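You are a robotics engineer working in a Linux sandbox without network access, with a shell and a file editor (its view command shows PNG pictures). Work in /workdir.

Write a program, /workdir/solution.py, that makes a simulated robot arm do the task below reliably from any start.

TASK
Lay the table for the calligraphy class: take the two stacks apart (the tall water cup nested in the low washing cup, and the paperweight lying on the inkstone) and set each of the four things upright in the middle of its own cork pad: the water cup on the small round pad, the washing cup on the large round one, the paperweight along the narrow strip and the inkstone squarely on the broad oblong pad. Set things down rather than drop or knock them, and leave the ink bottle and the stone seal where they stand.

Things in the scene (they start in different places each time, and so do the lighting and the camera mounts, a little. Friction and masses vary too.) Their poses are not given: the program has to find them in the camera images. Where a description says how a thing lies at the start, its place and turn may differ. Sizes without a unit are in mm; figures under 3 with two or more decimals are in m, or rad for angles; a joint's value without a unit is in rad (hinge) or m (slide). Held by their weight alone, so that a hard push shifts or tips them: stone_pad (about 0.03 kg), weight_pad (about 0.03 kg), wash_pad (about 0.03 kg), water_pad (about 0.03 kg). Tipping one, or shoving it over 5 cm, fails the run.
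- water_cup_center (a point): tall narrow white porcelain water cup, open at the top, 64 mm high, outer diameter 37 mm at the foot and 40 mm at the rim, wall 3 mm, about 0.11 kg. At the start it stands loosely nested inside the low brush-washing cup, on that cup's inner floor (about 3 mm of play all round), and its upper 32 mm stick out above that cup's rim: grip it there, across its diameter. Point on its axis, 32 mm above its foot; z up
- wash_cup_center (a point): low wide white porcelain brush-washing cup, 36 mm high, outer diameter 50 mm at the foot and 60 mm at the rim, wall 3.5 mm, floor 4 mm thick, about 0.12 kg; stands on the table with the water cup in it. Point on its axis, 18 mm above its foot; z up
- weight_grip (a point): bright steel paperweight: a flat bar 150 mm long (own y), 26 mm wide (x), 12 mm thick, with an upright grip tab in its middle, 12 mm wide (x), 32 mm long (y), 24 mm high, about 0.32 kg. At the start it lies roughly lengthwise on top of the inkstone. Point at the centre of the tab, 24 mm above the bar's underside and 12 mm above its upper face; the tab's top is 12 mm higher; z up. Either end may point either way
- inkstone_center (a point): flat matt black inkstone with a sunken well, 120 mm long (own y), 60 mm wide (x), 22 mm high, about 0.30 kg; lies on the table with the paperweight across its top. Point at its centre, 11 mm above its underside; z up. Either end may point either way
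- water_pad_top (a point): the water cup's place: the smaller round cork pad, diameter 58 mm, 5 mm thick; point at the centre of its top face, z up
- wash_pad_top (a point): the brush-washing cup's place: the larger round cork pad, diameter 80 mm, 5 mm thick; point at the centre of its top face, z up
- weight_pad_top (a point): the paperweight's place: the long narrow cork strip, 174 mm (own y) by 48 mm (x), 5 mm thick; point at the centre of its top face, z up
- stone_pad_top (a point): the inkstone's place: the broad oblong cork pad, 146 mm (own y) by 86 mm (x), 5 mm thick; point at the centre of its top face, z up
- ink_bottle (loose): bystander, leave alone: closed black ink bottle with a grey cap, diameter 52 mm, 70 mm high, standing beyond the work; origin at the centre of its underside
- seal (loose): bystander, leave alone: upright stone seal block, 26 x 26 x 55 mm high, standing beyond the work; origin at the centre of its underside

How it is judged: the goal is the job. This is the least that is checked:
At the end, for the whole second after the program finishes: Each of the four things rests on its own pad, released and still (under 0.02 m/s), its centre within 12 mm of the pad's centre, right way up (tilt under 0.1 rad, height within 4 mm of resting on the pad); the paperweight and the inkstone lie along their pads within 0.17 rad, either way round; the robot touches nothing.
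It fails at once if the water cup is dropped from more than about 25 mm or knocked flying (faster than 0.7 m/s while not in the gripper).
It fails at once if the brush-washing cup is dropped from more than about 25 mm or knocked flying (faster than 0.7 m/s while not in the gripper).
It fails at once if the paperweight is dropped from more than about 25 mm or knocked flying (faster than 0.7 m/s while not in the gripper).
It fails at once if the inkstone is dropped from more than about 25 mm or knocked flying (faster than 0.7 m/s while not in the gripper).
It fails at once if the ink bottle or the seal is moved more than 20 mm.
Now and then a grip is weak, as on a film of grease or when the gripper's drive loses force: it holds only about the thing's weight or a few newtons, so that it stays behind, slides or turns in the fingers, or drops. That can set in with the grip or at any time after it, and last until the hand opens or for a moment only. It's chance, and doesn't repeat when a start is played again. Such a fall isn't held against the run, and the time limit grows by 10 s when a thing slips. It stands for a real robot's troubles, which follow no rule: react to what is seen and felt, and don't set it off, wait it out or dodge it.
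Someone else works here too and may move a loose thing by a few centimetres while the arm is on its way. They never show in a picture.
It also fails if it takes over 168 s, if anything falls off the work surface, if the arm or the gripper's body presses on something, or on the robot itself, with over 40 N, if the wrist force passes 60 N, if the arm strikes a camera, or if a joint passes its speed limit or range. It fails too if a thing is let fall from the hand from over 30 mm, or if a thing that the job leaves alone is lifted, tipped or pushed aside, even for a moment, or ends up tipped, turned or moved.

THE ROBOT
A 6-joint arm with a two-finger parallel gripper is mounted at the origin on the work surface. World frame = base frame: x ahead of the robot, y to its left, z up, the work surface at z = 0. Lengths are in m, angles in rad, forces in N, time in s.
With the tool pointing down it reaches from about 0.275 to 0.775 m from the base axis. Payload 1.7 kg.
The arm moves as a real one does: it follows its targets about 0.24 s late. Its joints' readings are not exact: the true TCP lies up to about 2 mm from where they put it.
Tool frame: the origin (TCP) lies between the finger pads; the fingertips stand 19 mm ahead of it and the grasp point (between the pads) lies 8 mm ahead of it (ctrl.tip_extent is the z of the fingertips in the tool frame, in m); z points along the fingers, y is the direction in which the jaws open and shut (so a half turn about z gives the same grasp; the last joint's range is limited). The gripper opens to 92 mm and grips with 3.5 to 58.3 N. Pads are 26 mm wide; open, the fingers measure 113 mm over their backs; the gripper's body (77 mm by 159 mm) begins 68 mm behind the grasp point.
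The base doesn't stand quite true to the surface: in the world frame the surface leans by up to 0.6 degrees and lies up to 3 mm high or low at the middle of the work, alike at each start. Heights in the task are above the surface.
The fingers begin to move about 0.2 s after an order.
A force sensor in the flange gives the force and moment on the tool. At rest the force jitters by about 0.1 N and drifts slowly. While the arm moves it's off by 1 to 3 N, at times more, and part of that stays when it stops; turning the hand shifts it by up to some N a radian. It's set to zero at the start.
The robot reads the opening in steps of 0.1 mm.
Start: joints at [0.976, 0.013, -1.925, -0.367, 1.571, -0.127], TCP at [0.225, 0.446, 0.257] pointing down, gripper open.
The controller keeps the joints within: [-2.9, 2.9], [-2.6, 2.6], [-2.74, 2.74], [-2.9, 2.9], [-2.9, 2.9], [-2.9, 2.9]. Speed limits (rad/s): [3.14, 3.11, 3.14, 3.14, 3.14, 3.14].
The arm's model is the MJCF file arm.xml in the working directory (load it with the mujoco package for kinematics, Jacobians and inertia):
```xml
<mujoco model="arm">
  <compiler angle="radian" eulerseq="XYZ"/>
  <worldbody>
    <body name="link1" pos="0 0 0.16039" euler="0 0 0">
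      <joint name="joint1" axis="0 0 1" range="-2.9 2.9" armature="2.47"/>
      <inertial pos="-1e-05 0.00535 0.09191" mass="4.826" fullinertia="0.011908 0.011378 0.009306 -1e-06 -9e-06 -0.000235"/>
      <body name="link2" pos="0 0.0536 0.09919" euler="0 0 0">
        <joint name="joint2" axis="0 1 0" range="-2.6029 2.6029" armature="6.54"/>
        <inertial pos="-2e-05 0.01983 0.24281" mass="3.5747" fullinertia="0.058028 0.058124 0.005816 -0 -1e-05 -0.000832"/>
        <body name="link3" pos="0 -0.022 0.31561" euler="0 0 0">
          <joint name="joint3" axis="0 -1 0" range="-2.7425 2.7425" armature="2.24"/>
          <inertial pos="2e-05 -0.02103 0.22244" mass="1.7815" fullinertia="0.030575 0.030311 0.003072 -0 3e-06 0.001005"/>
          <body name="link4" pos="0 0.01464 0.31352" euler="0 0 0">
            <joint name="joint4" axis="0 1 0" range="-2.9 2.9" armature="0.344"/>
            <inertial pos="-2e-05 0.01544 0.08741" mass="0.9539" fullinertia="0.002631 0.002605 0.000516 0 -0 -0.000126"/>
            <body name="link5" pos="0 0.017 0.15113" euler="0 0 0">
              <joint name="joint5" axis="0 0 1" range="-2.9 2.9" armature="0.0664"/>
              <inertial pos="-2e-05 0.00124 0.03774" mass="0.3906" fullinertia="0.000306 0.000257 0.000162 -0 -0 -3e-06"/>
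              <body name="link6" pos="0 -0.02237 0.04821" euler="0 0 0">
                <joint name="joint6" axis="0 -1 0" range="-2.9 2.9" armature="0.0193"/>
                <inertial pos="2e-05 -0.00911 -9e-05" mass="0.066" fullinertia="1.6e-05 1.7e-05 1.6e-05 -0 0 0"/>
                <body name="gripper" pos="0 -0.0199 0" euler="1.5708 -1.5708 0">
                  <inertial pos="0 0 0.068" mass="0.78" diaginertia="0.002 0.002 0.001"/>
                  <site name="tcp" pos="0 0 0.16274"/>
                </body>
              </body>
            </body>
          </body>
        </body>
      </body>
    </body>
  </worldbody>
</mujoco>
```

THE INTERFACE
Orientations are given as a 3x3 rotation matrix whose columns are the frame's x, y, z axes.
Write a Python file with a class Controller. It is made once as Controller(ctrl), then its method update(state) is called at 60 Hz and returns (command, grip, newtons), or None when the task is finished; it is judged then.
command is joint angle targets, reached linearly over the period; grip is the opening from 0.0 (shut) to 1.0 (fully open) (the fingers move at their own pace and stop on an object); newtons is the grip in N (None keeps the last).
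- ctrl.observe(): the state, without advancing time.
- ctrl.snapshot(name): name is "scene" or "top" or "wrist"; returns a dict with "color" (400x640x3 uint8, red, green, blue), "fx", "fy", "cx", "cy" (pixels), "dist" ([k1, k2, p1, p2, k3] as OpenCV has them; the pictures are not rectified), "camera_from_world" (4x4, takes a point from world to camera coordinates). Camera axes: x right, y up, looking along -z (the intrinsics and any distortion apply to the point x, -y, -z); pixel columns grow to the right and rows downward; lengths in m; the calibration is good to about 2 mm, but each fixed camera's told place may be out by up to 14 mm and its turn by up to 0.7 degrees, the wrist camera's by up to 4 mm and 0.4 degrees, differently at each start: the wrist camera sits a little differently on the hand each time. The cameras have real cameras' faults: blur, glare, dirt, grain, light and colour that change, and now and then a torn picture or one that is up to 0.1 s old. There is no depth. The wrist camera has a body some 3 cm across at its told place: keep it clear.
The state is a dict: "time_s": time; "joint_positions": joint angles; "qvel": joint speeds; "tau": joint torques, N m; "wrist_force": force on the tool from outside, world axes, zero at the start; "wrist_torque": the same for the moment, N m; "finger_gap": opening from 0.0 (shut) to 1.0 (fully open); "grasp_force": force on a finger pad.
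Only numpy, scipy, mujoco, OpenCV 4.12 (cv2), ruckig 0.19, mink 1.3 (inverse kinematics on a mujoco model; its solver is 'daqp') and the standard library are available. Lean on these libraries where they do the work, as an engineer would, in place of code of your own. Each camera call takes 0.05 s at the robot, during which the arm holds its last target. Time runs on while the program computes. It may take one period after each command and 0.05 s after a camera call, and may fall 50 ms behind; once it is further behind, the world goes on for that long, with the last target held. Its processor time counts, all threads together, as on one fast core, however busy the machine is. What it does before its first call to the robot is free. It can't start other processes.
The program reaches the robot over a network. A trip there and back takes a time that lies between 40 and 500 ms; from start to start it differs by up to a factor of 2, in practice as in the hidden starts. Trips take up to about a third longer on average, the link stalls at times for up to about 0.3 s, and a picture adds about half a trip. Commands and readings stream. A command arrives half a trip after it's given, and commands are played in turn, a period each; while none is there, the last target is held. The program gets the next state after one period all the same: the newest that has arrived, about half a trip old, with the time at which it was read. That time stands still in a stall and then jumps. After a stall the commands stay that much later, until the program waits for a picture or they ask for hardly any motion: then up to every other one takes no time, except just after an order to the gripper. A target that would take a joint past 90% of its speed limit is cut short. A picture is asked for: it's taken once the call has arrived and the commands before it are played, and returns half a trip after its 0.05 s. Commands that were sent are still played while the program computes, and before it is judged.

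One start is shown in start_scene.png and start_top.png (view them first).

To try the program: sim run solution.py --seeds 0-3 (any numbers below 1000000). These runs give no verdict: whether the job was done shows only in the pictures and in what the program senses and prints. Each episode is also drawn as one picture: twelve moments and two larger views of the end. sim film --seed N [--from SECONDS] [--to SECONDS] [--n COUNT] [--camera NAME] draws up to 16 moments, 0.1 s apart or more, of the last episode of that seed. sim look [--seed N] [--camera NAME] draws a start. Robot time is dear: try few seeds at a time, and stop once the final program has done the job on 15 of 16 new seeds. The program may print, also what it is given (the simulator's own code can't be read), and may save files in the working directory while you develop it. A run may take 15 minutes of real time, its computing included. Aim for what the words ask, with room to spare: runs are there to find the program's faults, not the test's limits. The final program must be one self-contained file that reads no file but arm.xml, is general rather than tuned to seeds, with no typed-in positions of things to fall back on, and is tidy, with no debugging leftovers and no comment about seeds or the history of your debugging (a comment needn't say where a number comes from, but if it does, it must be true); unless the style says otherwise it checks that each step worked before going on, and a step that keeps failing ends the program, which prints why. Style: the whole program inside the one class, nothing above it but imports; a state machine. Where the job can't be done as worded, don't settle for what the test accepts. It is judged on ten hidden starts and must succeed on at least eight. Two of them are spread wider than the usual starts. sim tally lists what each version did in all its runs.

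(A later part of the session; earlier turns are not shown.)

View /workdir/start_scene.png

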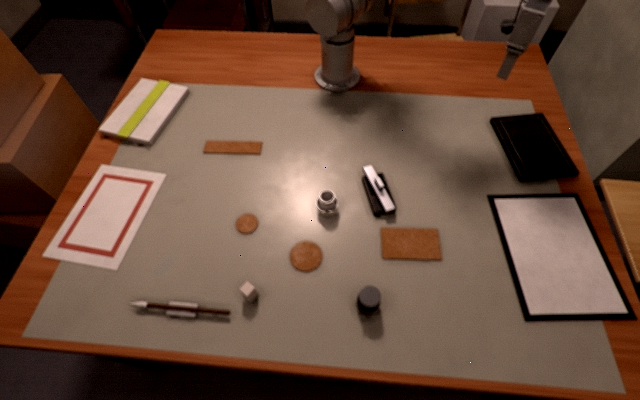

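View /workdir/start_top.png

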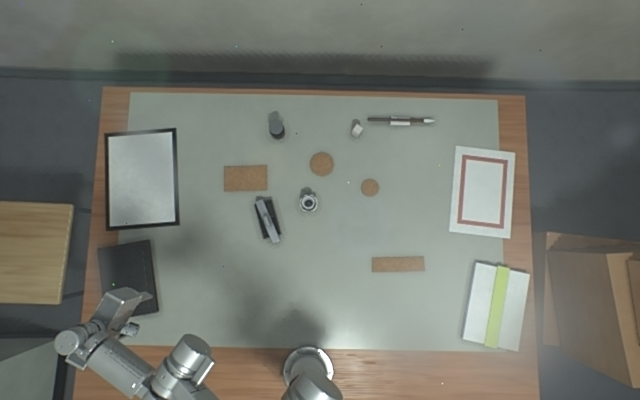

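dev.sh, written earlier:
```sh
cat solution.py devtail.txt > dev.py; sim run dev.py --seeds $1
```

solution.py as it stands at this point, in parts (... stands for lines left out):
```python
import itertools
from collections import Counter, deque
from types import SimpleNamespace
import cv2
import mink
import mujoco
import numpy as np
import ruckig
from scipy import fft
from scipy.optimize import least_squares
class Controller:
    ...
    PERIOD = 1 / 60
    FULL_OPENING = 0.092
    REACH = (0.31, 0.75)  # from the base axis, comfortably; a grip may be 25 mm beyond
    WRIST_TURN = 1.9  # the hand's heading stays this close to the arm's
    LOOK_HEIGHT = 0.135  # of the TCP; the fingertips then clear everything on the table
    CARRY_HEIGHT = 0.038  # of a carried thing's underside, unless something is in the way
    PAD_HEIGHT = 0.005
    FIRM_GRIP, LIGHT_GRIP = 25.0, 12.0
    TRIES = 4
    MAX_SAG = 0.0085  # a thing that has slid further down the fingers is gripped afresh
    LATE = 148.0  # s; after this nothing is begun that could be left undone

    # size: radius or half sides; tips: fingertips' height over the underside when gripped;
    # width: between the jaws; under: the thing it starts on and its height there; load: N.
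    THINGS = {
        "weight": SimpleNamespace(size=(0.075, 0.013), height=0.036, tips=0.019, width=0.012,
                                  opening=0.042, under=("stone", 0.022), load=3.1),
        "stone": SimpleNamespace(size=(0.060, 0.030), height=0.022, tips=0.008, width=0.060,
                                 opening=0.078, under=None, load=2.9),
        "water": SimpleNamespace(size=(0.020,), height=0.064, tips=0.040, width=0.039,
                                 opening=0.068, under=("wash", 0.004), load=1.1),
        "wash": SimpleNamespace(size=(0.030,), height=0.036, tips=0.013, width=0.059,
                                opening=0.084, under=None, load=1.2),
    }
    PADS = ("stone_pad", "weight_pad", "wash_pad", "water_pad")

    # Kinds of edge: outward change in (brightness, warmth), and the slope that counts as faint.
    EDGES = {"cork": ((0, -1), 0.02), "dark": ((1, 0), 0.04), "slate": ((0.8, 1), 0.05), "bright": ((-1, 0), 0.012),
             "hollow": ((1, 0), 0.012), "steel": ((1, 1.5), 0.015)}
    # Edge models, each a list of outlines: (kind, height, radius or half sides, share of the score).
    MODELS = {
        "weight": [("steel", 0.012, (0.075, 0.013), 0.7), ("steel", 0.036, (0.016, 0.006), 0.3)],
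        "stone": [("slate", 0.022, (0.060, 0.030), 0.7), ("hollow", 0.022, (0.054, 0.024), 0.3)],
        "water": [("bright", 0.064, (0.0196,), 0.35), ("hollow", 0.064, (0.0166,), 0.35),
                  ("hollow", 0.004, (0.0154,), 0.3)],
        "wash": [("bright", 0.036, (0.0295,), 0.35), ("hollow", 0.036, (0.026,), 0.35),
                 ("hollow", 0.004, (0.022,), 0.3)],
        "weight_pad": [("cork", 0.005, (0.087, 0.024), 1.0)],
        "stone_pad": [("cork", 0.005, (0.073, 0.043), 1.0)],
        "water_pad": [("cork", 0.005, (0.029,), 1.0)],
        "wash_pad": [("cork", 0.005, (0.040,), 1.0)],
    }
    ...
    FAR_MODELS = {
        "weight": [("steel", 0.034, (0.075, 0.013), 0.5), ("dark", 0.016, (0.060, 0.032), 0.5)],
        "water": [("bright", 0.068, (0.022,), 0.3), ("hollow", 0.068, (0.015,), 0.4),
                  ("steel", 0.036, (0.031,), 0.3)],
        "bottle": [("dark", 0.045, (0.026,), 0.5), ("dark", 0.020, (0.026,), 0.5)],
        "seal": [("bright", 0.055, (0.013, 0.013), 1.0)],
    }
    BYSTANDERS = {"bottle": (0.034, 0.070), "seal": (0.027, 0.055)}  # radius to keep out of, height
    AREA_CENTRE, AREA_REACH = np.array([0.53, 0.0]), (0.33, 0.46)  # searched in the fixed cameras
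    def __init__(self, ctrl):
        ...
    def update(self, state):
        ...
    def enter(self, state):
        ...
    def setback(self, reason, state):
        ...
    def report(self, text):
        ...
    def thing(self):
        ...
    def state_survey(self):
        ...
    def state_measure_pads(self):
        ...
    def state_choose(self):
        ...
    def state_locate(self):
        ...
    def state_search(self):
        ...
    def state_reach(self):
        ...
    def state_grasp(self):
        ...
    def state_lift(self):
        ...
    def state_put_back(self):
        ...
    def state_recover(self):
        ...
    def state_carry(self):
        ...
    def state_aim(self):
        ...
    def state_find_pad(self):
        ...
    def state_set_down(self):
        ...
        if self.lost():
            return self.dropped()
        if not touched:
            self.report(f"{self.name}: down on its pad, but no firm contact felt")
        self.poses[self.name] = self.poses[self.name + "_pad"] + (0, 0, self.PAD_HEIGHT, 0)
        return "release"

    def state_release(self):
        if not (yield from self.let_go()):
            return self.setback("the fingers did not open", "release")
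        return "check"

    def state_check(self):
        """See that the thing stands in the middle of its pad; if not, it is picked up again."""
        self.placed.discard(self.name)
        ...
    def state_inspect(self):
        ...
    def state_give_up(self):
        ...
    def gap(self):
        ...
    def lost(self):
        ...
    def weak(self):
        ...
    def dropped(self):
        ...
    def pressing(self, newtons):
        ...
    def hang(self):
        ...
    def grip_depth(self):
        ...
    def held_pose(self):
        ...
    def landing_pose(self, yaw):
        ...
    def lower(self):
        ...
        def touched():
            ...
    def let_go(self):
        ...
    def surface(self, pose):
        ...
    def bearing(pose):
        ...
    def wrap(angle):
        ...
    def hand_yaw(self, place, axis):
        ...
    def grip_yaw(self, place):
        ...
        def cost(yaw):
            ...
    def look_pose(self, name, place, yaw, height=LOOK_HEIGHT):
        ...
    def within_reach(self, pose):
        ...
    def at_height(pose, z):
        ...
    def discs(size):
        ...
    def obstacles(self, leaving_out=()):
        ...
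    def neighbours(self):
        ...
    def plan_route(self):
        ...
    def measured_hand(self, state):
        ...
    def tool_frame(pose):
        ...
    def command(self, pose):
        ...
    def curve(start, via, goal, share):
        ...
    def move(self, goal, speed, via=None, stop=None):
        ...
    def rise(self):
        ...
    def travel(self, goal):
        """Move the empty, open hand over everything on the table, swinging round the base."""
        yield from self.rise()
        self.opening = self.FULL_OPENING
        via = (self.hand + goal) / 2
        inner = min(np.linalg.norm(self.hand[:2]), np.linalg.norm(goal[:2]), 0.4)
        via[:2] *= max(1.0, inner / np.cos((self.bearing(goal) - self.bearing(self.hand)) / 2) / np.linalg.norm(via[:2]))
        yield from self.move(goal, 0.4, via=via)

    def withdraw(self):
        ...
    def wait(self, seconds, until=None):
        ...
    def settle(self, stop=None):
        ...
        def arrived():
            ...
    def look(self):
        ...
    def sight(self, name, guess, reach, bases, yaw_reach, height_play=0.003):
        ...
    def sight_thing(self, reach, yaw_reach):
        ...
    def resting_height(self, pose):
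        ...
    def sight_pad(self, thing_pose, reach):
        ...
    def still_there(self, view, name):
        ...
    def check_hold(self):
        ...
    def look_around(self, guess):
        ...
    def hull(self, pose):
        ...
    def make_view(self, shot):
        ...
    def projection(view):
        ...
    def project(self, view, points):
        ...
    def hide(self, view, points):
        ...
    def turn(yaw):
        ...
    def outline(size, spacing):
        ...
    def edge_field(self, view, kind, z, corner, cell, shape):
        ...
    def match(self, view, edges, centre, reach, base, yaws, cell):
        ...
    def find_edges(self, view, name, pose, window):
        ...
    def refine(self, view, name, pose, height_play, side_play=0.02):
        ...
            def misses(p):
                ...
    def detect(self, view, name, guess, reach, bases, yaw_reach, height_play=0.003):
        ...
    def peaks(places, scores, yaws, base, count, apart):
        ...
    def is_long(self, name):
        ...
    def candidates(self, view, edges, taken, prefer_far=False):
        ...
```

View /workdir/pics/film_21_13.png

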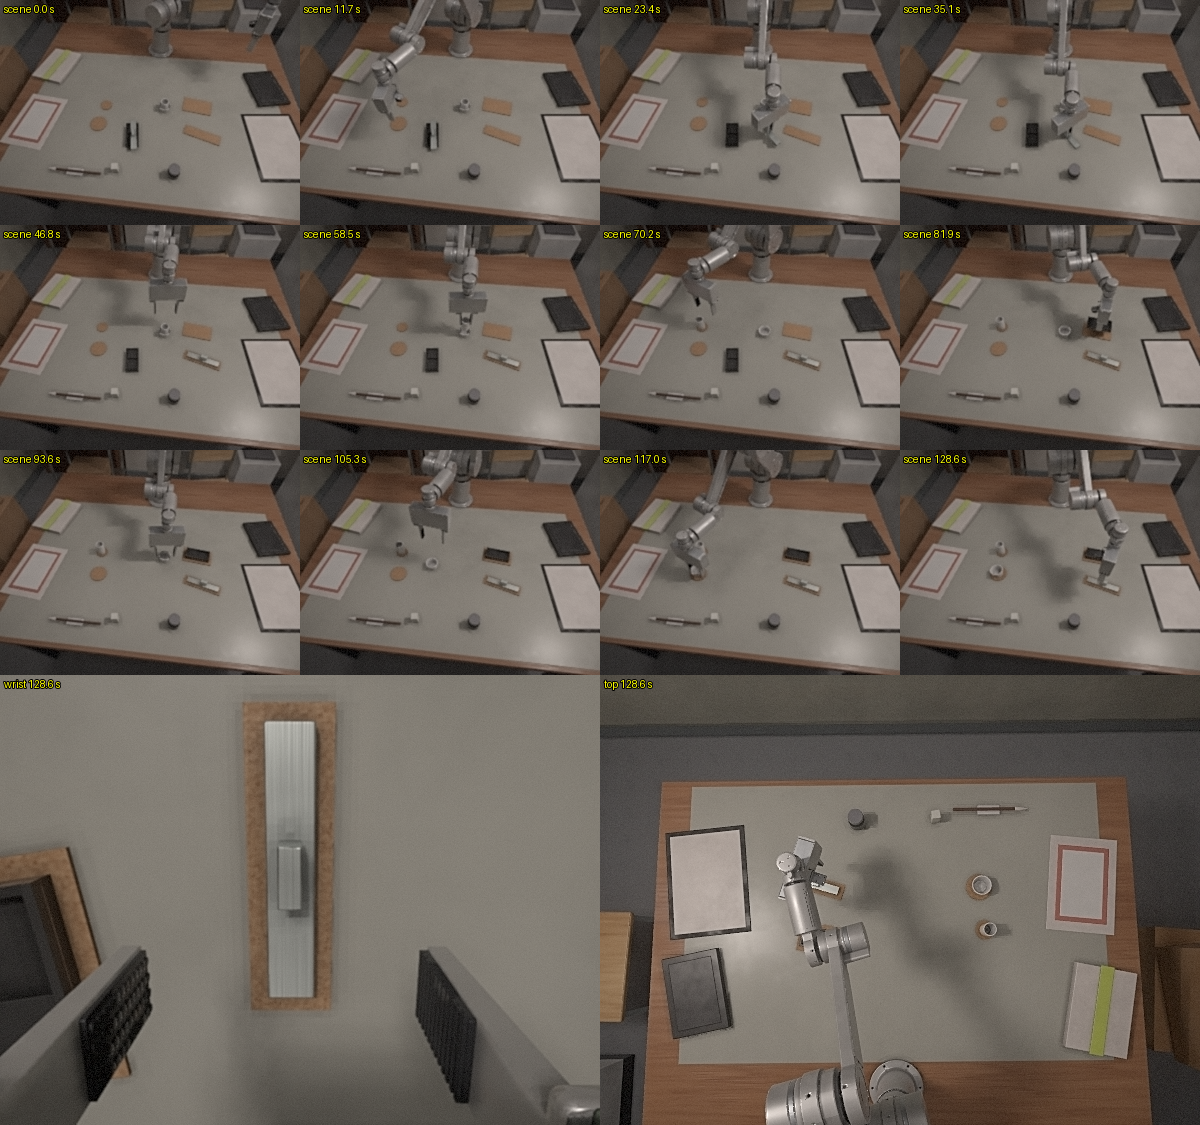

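```bash
cd /workdir; python - <<'E'
exec(open('ed.py').read())
rep("LATE = 148.0  # s; after this nothing is begun that could be left undone","LATE = 144.0  # s; too late to move a placed thing again within the time limit")
rep("    def state_release(self):\n",'    def state_release(self):\n        """Let go of the thing on its pad."""\n')
rep('''        via[:2] *= max(1.0, inner / np.cos((self.bearing(goal) - self.bearing(self.hand)) / 2) / np.linalg.norm(via[:2]))
''','''        swing = self.bearing(goal) - self.bearing(self.hand)
        via[:2] *= max(1.0, inner / np.cos(swing / 2) / np.linalg.norm(via[:2]))
''')
rep('''"slate": ((0.8, 1), 0.05), "bright": ((-1, 0), 0.012),
             "hollow"''','''"slate": ((0.8, 1), 0.05),
             "bright": ((-1, 0), 0.012), "hollow"''')
save()
E
sim run solution.py --seeds 100-107
```

```text
seed 100: ran (89.74 s, 1.07 s of it while the program computed)
  peaks (forces smoothed over 0.04 s; joint_speed as a share of its limit): {'wrist_N': 13.01, 'joint_speed': 0.54}
  printed:
    [ 32.0 s] water: 0.1 mm and 0.000 rad off the middle of its pad
    [ 48.2 s] wash: 1.8 mm and 0.000 rad off the middle of its pad
    [ 63.6 s] weight: 1.4 mm and 0.001 rad off the middle of its pad
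    [ 81.8 s] stone: 1.9 mm and 0.001 rad off the middle of its pad
    [ 83.9 s] water: 0.3 mm and 0.000 rad off the middle of its pad
    [ 86.3 s] wash: 1.7 mm and 0.000 rad off the middle of its pad
    [ 88.2 s] weight: 1.4 mm and 0.003 rad off the middle of its pad
    [ 88.4 s] The table is laid.
seed 101: ran (91.17 s, 1.54 s of it while the program computed)
  peaks (forces smoothed over 0.04 s; joint_speed as a share of its limit): {'wrist_N': 11.91, 'joint_speed': 0.57}
  printed:
    [ 30.1 s] weight: 1.0 mm and 0.008 rad off the middle of its pad
    [ 46.5 s] water: 0.8 mm and 0.000 rad off the middle of its pad
    [ 61.7 s] wash: 1.6 mm and 0.000 rad off the middle of its pad
    [ 67.5 s] stone: the grip is weak
    [ 82.8 s] stone: 1.6 mm and 0.005 rad off the middle of its pad
    [ 84.7 s] wash: 1.6 mm and 0.000 rad off the middle of its pad
    [ 86.9 s] water: 0.8 mm and 0.000 rad off the middle of its pad
    [ 89.7 s] weight: 0.9 mm and 0.006 rad off the middle of its pad
    [ 89.8 s] The table is laid.
seed 102: ran (90.03 s, 1.14 s of it while the program computed)
  peaks (forces smoothed over 0.04 s; joint_speed as a share of its limit): {'wrist_N': 9.49, 'joint_speed': 0.49}; upsets: ['water_pad was moved 26 mm at 9.8 s']
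  printed:
    [ 31.0 s] weight: 0.9 mm and 0.003 rad off the middle of its pad
    [ 47.3 s] stone: 1.7 mm and 0.001 rad off the middle of its pad
    [ 63.4 s] water: 0.7 mm and 0.000 rad off the middle of its pad
    [ 80.6 s] wash: 1.8 mm and 0.000 rad off the middle of its pad
    [ 83.0 s] weight: 0.8 mm and 0.003 rad off the middle of its pad
    [ 85.6 s] water: 1.1 mm and 0.000 rad off the middle of its pad
    [ 88.7 s] stone: 1.8 mm and 0.000 rad off the middle of its pad
    [ 88.7 s] The table is laid.
seed 103: ran (88.28 s, 1.36 s of it while the program computed)
  peaks (forces smoothed over 0.04 s; joint_speed as a share of its limit): {'wrist_N': 13.96, 'joint_speed': 0.55}; upsets: ['water_pad was moved 18 mm at 2.1 s']
  printed:
    [ 31.0 s] weight: 1.5 mm and 0.000 rad off the middle of its pad
    [ 47.8 s] water: 0.3 mm and 0.000 rad off the middle of its pad
    [ 64.7 s] wash: 1.8 mm and 0.000 rad off the middle of its pad
    [ 81.1 s] stone: 1.4 mm and 0.001 rad off the middle of its pad
    [ 83.1 s] wash: 1.7 mm and 0.000 rad off the middle of its pad
    [ 84.6 s] weight: 1.5 mm and 0.001 rad off the middle of its pad
    [ 86.9 s] water: 0.4 mm and 0.000 rad off the middle of its pad
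    [ 86.9 s] The table is laid.
seed 104: ran (85.55 s, 1.06 s of it while the program computed)
  peaks (forces smoothed over 0.04 s; joint_speed as a share of its limit): {'wrist_N': 12.04, 'joint_speed': 0.47}
  printed:
    [ 29.9 s] water: 0.4 mm and 0.000 rad off the middle of its pad
    [ 45.7 s] weight: 0.9 mm and 0.001 rad off the middle of its pad
    [ 63.5 s] wash: 1.7 mm and 0.000 rad off the middle of its pad
    [ 78.5 s] stone: 1.6 mm and 0.003 rad off the middle of its pad
    [ 80.2 s] wash: 1.6 mm and 0.000 rad off the middle of its pad
    [ 81.9 s] weight: 0.8 mm and 0.001 rad off the middle of its pad
    [ 84.2 s] water: 0.3 mm and 0.000 rad off the middle of its pad
    [ 84.2 s] The table is laid.
seed 105: ran (97.05 s, 1.23 s of it while the program computed)
  peaks (forces smoothed over 0.04 s; joint_speed as a share of its limit): {'wrist_N': 16.69, 'joint_speed': 0.51}; upsets: ['water_pad was moved 29 mm at 2.1 s']
  printed:
    [ 19.8 s] weight: the grip weakened
    [ 37.6 s] weight: 1.4 mm and 0.006 rad off the middle of its pad
    [ 54.0 s] stone: 1.2 mm and 0.006 rad off the middle of its pad
    [ 72.2 s] water: 0.9 mm and 0.000 rad off the middle of its pad
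    [ 89.1 s] wash: 2.0 mm and 0.000 rad off the middle of its pad
    [ 91.2 s] stone: 1.1 mm and 0.006 rad off the middle of its pad
    [ 93.0 s] weight: 1.3 mm and 0.006 rad off the middle of its pad
    [ 95.7 s] water: 0.9 mm and 0.000 rad off the middle of its pad
    [ 95.7 s] The table is laid.
seed 106: ran (97.25 s, 1.35 s of it while the program computed)
  peaks (forces smoothed over 0.04 s; joint_speed as a share of its limit): {'wrist_N': 12.64, 'joint_speed': 0.58}
  printed:
    [ 30.2 s] weight: 0.7 mm and 0.000 rad off the middle of its pad
    [ 48.7 s] water: 0.0 mm and 0.000 rad off the middle of its pad
    [ 56.4 s] stone: slipped out of the fingers
    [ 72.4 s] stone: 1.3 mm and 0.004 rad off the middle of its pad
    [ 89.1 s] wash: 1.8 mm and 0.000 rad off the middle of its pad
    [ 91.0 s] water: 0.1 mm and 0.000 rad off the middle of its pad
    [ 93.8 s] weight: 0.7 mm and 0.001 rad off the middle of its pad
    [ 95.8 s] stone: 1.4 mm and 0.005 rad off the middle of its pad
    [ 95.9 s] The table is laid.
seed 107: ran (95.62 s, 1.45 s of it while the program computed)
  peaks (forces smoothed over 0.04 s; joint_speed as a share of its limit): {'wrist_N': 13.53, 'joint_speed': 0.67}
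  printed:
    [ 31.4 s] weight: 0.9 mm and 0.004 rad off the middle of its pad
    [ 46.5 s] stone: 0.8 mm and 0.003 rad off the middle of its pad
    [ 66.4 s] water: 0.6 mm and 0.000 rad off the middle of its pad
    [ 87.9 s] wash: 1.6 mm and 0.000 rad off the middle of its pad
    [ 89.5 s] water: 0.6 mm and 0.000 rad off the middle of its pad
    [ 92.3 s] stone: 0.9 mm and 0.001 rad off the middle of its pad
    [ 94.2 s] weight: 1.0 mm and 0.003 rad off the middle of its pad
    [ 94.3 s] The table is laid.
seed 100 drawn, picture: /workdir/pics/film_29_100.png
seed 101 drawn, picture: /workdir/pics/film_29_101.png
seed 102 drawn, picture: /workdir/pics/film_29_102.png
seed 103 drawn, picture: /workdir/pics/film_29_103.png
seed 104 drawn, picture: /workdir/pics/film_29_104.png
seed 105 drawn, picture: /workdir/pics/film_29_105.png
seed 106 drawn, picture: /workdir/pics/film_29_106.png
seed 107 drawn, picture: /workdir/pics/film_29_107.png
8 run
```

```bash
cd /workdir; sim run solution.py --seeds 108-115
```

```text
seed 108: ran (92.62 s, 1.42 s of it while the program computed)
  peaks (forces smoothed over 0.04 s; joint_speed as a share of its limit): {'wrist_N': 14.31, 'joint_speed': 0.44}; upsets: ['water_pad was moved 27 mm at 10.3 s']
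  printed:
    [ 31.0 s] weight: 1.2 mm and 0.002 rad off the middle of its pad
    [ 49.0 s] water: 0.6 mm and 0.000 rad off the middle of its pad
    [ 64.8 s] stone: 2.0 mm and 0.000 rad off the middle of its pad
    [ 83.0 s] wash: 1.9 mm and 0.000 rad off the middle of its pad
    [ 85.4 s] weight: 1.2 mm and 0.003 rad off the middle of its pad
    [ 88.2 s] water: 0.7 mm and 0.000 rad off the middle of its pad
    [ 91.2 s] stone: 1.7 mm and 0.001 rad off the middle of its pad
    [ 91.2 s] The table is laid.
seed 109: ran (85.88 s, 1.07 s of it while the program computed)
  peaks (forces smoothed over 0.04 s; joint_speed as a share of its limit): {'wrist_N': 11.65, 'joint_speed': 0.54}
  printed:
    [ 30.9 s] water: 0.4 mm and 0.000 rad off the middle of its pad
    [ 46.3 s] wash: 2.1 mm and 0.000 rad off the middle of its pad
    [ 60.9 s] weight: 1.9 mm and 0.003 rad off the middle of its pad
    [ 77.4 s] stone: 1.8 mm and 0.002 rad off the middle of its pad
    [ 79.5 s] water: 0.6 mm and 0.000 rad off the middle of its pad
    [ 81.0 s] wash: 2.2 mm and 0.000 rad off the middle of its pad
    [ 84.4 s] weight: 1.5 mm and 0.002 rad off the middle of its pad
    [ 84.5 s] The table is laid.
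seed 110: ran (91.22 s, 1.44 s of it while the program computed)
  peaks (forces smoothed over 0.04 s; joint_speed as a share of its limit): {'wrist_N': 10.79, 'joint_speed': 0.6}
  printed:
    [ 30.2 s] water: 0.2 mm and 0.000 rad off the middle of its pad
    [ 46.5 s] weight: 1.4 mm and 0.002 rad off the middle of its pad
    [ 66.5 s] stone: 1.5 mm and 0.003 rad off the middle of its pad
    [ 81.6 s] wash: 1.3 mm and 0.000 rad off the middle of its pad
    [ 83.5 s] water: 0.2 mm and 0.000 rad off the middle of its pad
    [ 85.8 s] weight: 1.6 mm and 0.000 rad off the middle of its pad
    [ 89.8 s] stone: 1.3 mm and 0.002 rad off the middle of its pad
    [ 89.8 s] The table is laid.
seed 111: ran (89.93 s, 1.18 s of it while the program computed)
  peaks (forces smoothed over 0.04 s; joint_speed as a share of its limit): {'wrist_N': 10.31, 'joint_speed': 0.45}
  printed:
    [ 29.5 s] water: 0.2 mm and 0.000 rad off the middle of its pad
    [ 48.9 s] wash: 1.5 mm and 0.000 rad off the middle of its pad
    [ 65.6 s] weight: 0.8 mm and 0.003 rad off the middle of its pad
    [ 82.3 s] stone: 1.4 mm and 0.007 rad off the middle of its pad
    [ 84.4 s] water: 0.2 mm and 0.000 rad off the middle of its pad
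    [ 86.9 s] wash: 1.7 mm and 0.000 rad off the middle of its pad
    [ 88.4 s] weight: 0.9 mm and 0.004 rad off the middle of its pad
    [ 88.6 s] The table is laid.
seed 112: ran (94.69 s, 1.27 s of it while the program computed)
  peaks (forces smoothed over 0.04 s; joint_speed as a share of its limit): {'wrist_N': 13.07, 'joint_speed': 0.52}
  printed:
    [ 33.1 s] water: 0.4 mm and 0.000 rad off the middle of its pad
    [ 52.1 s] wash: 1.3 mm and 0.000 rad off the middle of its pad
    [ 68.1 s] weight: 1.4 mm and 0.004 rad off the middle of its pad
    [ 87.1 s] stone: 1.9 mm and 0.003 rad off the middle of its pad
    [ 88.9 s] weight: 1.4 mm and 0.004 rad off the middle of its pad
    [ 91.3 s] wash: 1.0 mm and 0.000 rad off the middle of its pad
    [ 93.3 s] water: 0.4 mm and 0.000 rad off the middle of its pad
    [ 93.3 s] The table is laid.
seed 113: ran (86.38 s, 0.85 s of it while the program computed)
  peaks (forces smoothed over 0.04 s; joint_speed as a share of its limit): {'wrist_N': 12.66, 'joint_speed': 0.54}
  printed:
    [ 27.8 s] weight: 1.1 mm and 0.002 rad off the middle of its pad
    [ 43.2 s] stone: 1.3 mm and 0.001 rad off the middle of its pad
    [ 61.2 s] water: 0.5 mm and 0.000 rad off the middle of its pad
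    [ 77.7 s] wash: 1.7 mm and 0.000 rad off the middle of its pad
    [ 80.0 s] stone: 1.9 mm and 0.000 rad off the middle of its pad
    [ 81.8 s] water: 0.1 mm and 0.000 rad off the middle of its pad
    [ 84.9 s] weight: 1.1 mm and 0.002 rad off the middle of its pad
    [ 85.0 s] The table is laid.
seed 114: ran (87.25 s, 1.23 s of it while the program computed)
  peaks (forces smoothed over 0.04 s; joint_speed as a share of its limit): {'wrist_N': 13.83, 'joint_speed': 0.45}
  printed:
    [ 28.3 s] water: 0.9 mm and 0.000 rad off the middle of its pad
    [ 46.5 s] wash: 1.0 mm and 0.000 rad off the middle of its pad
    [ 61.4 s] weight: 1.1 mm and 0.002 rad off the middle of its pad
    [ 78.5 s] stone: 1.7 mm and 0.001 rad off the middle of its pad
    [ 80.7 s] wash: 0.9 mm and 0.000 rad off the middle of its pad
    [ 84.0 s] weight: 1.0 mm and 0.002 rad off the middle of its pad
    [ 85.9 s] water: 0.9 mm and 0.000 rad off the middle of its pad
    [ 85.9 s] The table is laid.
seed 115: ran (93.88 s, 1.52 s of it while the program computed)
  peaks (forces smoothed over 0.04 s; joint_speed as a share of its limit): {'wrist_N': 11.09, 'joint_speed': 0.47}
  printed:
    [ 32.5 s] water: 0.3 mm and 0.000 rad off the middle of its pad
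    [ 49.1 s] weight: 1.6 mm and 0.001 rad off the middle of its pad
    [ 66.6 s] stone: 1.2 mm and 0.001 rad off the middle of its pad
    [ 85.0 s] wash: 1.5 mm and 0.000 rad off the middle of its pad
    [ 86.4 s] water: 0.4 mm and 0.000 rad off the middle of its pad
    [ 88.8 s] weight: 1.5 mm and 0.001 rad off the middle of its pad
    [ 92.4 s] stone: 1.9 mm and 0.002 rad off the middle of its pad
    [ 92.5 s] The table is laid.
seed 108 drawn, picture: /workdir/pics/film_37_108.png
seed 109 drawn, picture: /workdir/pics/film_37_109.png
seed 110 drawn, picture: /workdir/pics/film_37_110.png
seed 111 drawn, picture: /workdir/pics/film_37_111.png
seed 112 drawn, picture: /workdir/pics/film_37_112.png
seed 113 drawn, picture: /workdir/pics/film_37_113.png
seed 114 drawn, picture: /workdir/pics/film_37_114.png
seed 115 drawn, picture: /workdir/pics/film_37_115.png
8 run
```

```bash
cd /workdir; python -c "
import cv2,numpy as np,glob
T=[]
for s in range(100,116):
    im=cv2.imread(glob.glob(f'pics/film_*_{s}.png')[0])
    f=lambda a:cv2.resize(a,(330,250),interpolation=cv2.INTER_CUBIC)
    t=np.hstack([f(im[55:205,50:250]),f(im[505:655,950:1150]),f(im[780:1010,745:1050])]);cv2.putText(t,str(s),(3,20),0,.7,(0,255,255),2);T.append(t)
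cv2.imwrite('m.png',np.vstack([np.hstack(T[i:i+2]) for i in range(0,16,2)]))"; sim tally | tail -30; grep -n -i -E 'seed|debug|pickle|open\(' solution.py
```

View /workdir/m.png

```text
version 1, probe.py: 1 runs, on seeds 0; peak wrist force 0 N, highest fall 0 mm, largest shift of a thing to be left alone 0 mm
version 2, probe.py: 3 runs, on seeds 11,19,22; peak wrist force 1 N, highest fall 0 mm, largest shift of a thing to be left alone 0 mm
version 3, dev.py: 1 runs, on seeds 0; peak wrist force 21 N, highest fall 0 mm, largest shift of a thing to be left alone 0 mm
version 4, dev.py: 3 runs, on seeds 0-2; peak wrist force 17 N, highest fall 11 mm, largest shift of a thing to be left alone 0 mm
version 5, dev.py: 3 runs, on seeds 0-2; peak wrist force 22 N, highest fall 0 mm, largest shift of a thing to be left alone 0 mm
version 6, dev.py: 6 runs, on seeds 3-8; peak wrist force 22 N, highest fall 1 mm, largest shift of a thing to be left alone 0 mm
version 7, dev.py: 2 runs, on seeds 9-10; peak wrist force 13 N, highest fall 0 mm, largest shift of a thing to be left alone 0 mm
version 8, dev.py: 2 runs, on seeds 13-14; peak wrist force 16 N, highest fall 6 mm, largest shift of a thing to be left alone 0 mm
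version 9, solution.py as it stands: 16 runs, on seeds 100-115; peak wrist force 17 N, highest fall 0 mm, largest shift of a thing to be left alone 0 mm
```

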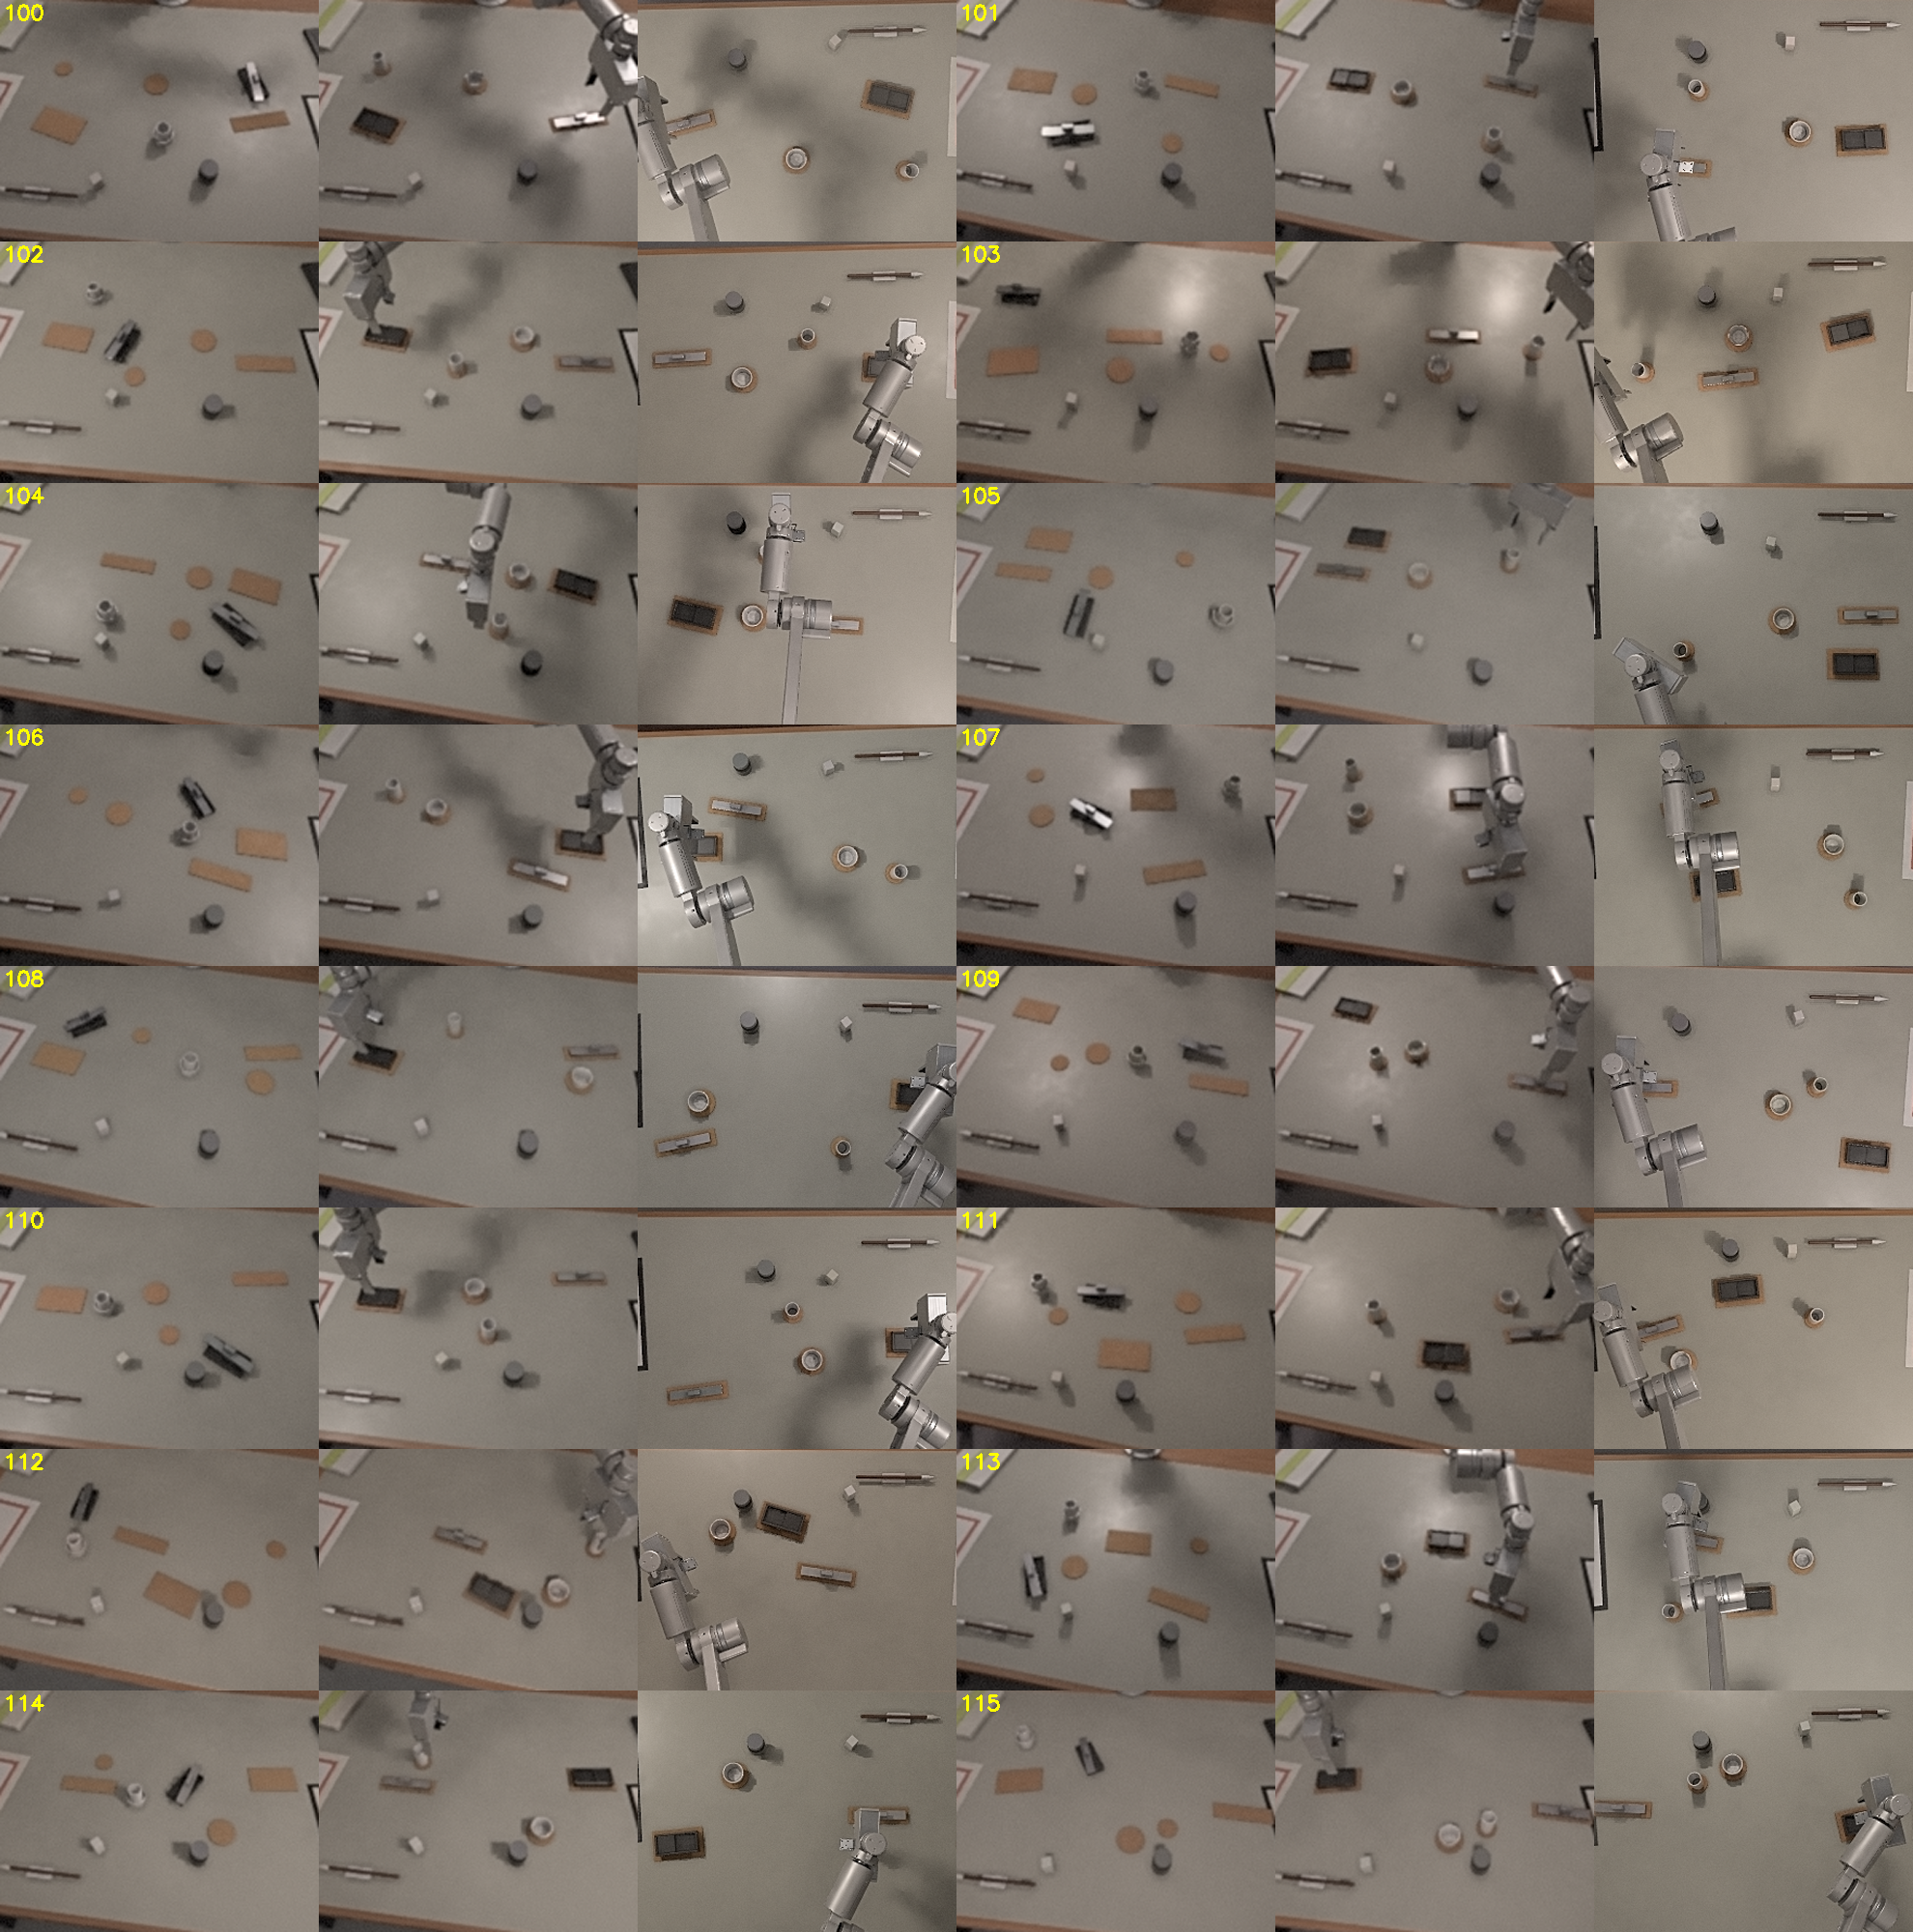

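```bash
cd /workdir; rm -rf d __pycache__ m*.png an.py ct.py dev.py dev.sh devtail*.txt ed.py head.txt inject*.txt probe.py show.py t[1-5].py top.txt tr.py vis.txt z.py; ls; sim tally solution.py
```

```text
arm.xml
pics
solution.py
start_scene.png
start_top.png
version 1, probe.py: 1 runs, on seeds 0; peak wrist force 0 N, highest fall 0 mm, largest shift of a thing to be left alone 0 mm
version 2, probe.py: 3 runs, on seeds 11,19,22; peak wrist force 1 N, highest fall 0 mm, largest shift of a thing to be left alone 0 mm
version 3, dev.py: 1 runs, on seeds 0; peak wrist force 21 N, highest fall 0 mm, largest shift of a thing to be left alone 0 mm
version 4, dev.py: 3 runs, on seeds 0-2; peak wrist force 17 N, highest fall 11 mm, largest shift of a thing to be left alone 0 mm
version 5, dev.py: 3 runs, on seeds 0-2; peak wrist force 22 N, highest fall 0 mm, largest shift of a thing to be left alone 0 mm
version 6, dev.py: 6 runs, on seeds 3-8; peak wrist force 22 N, highest fall 1 mm, largest shift of a thing to be left alone 0 mm
version 7, dev.py: 2 runs, on seeds 9-10; peak wrist force 13 N, highest fall 0 mm, largest shift of a thing to be left alone 0 mm
version 8, dev.py: 2 runs, on seeds 13-14; peak wrist force 16 N, highest fall 6 mm, largest shift of a thing to be left alone 0 mm
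version 9, solution.py as it stands: 16 runs, on seeds 100-115; peak wrist force 17 N, highest fall 0 mm, largest shift of a thing to be left alone 0 mm
```

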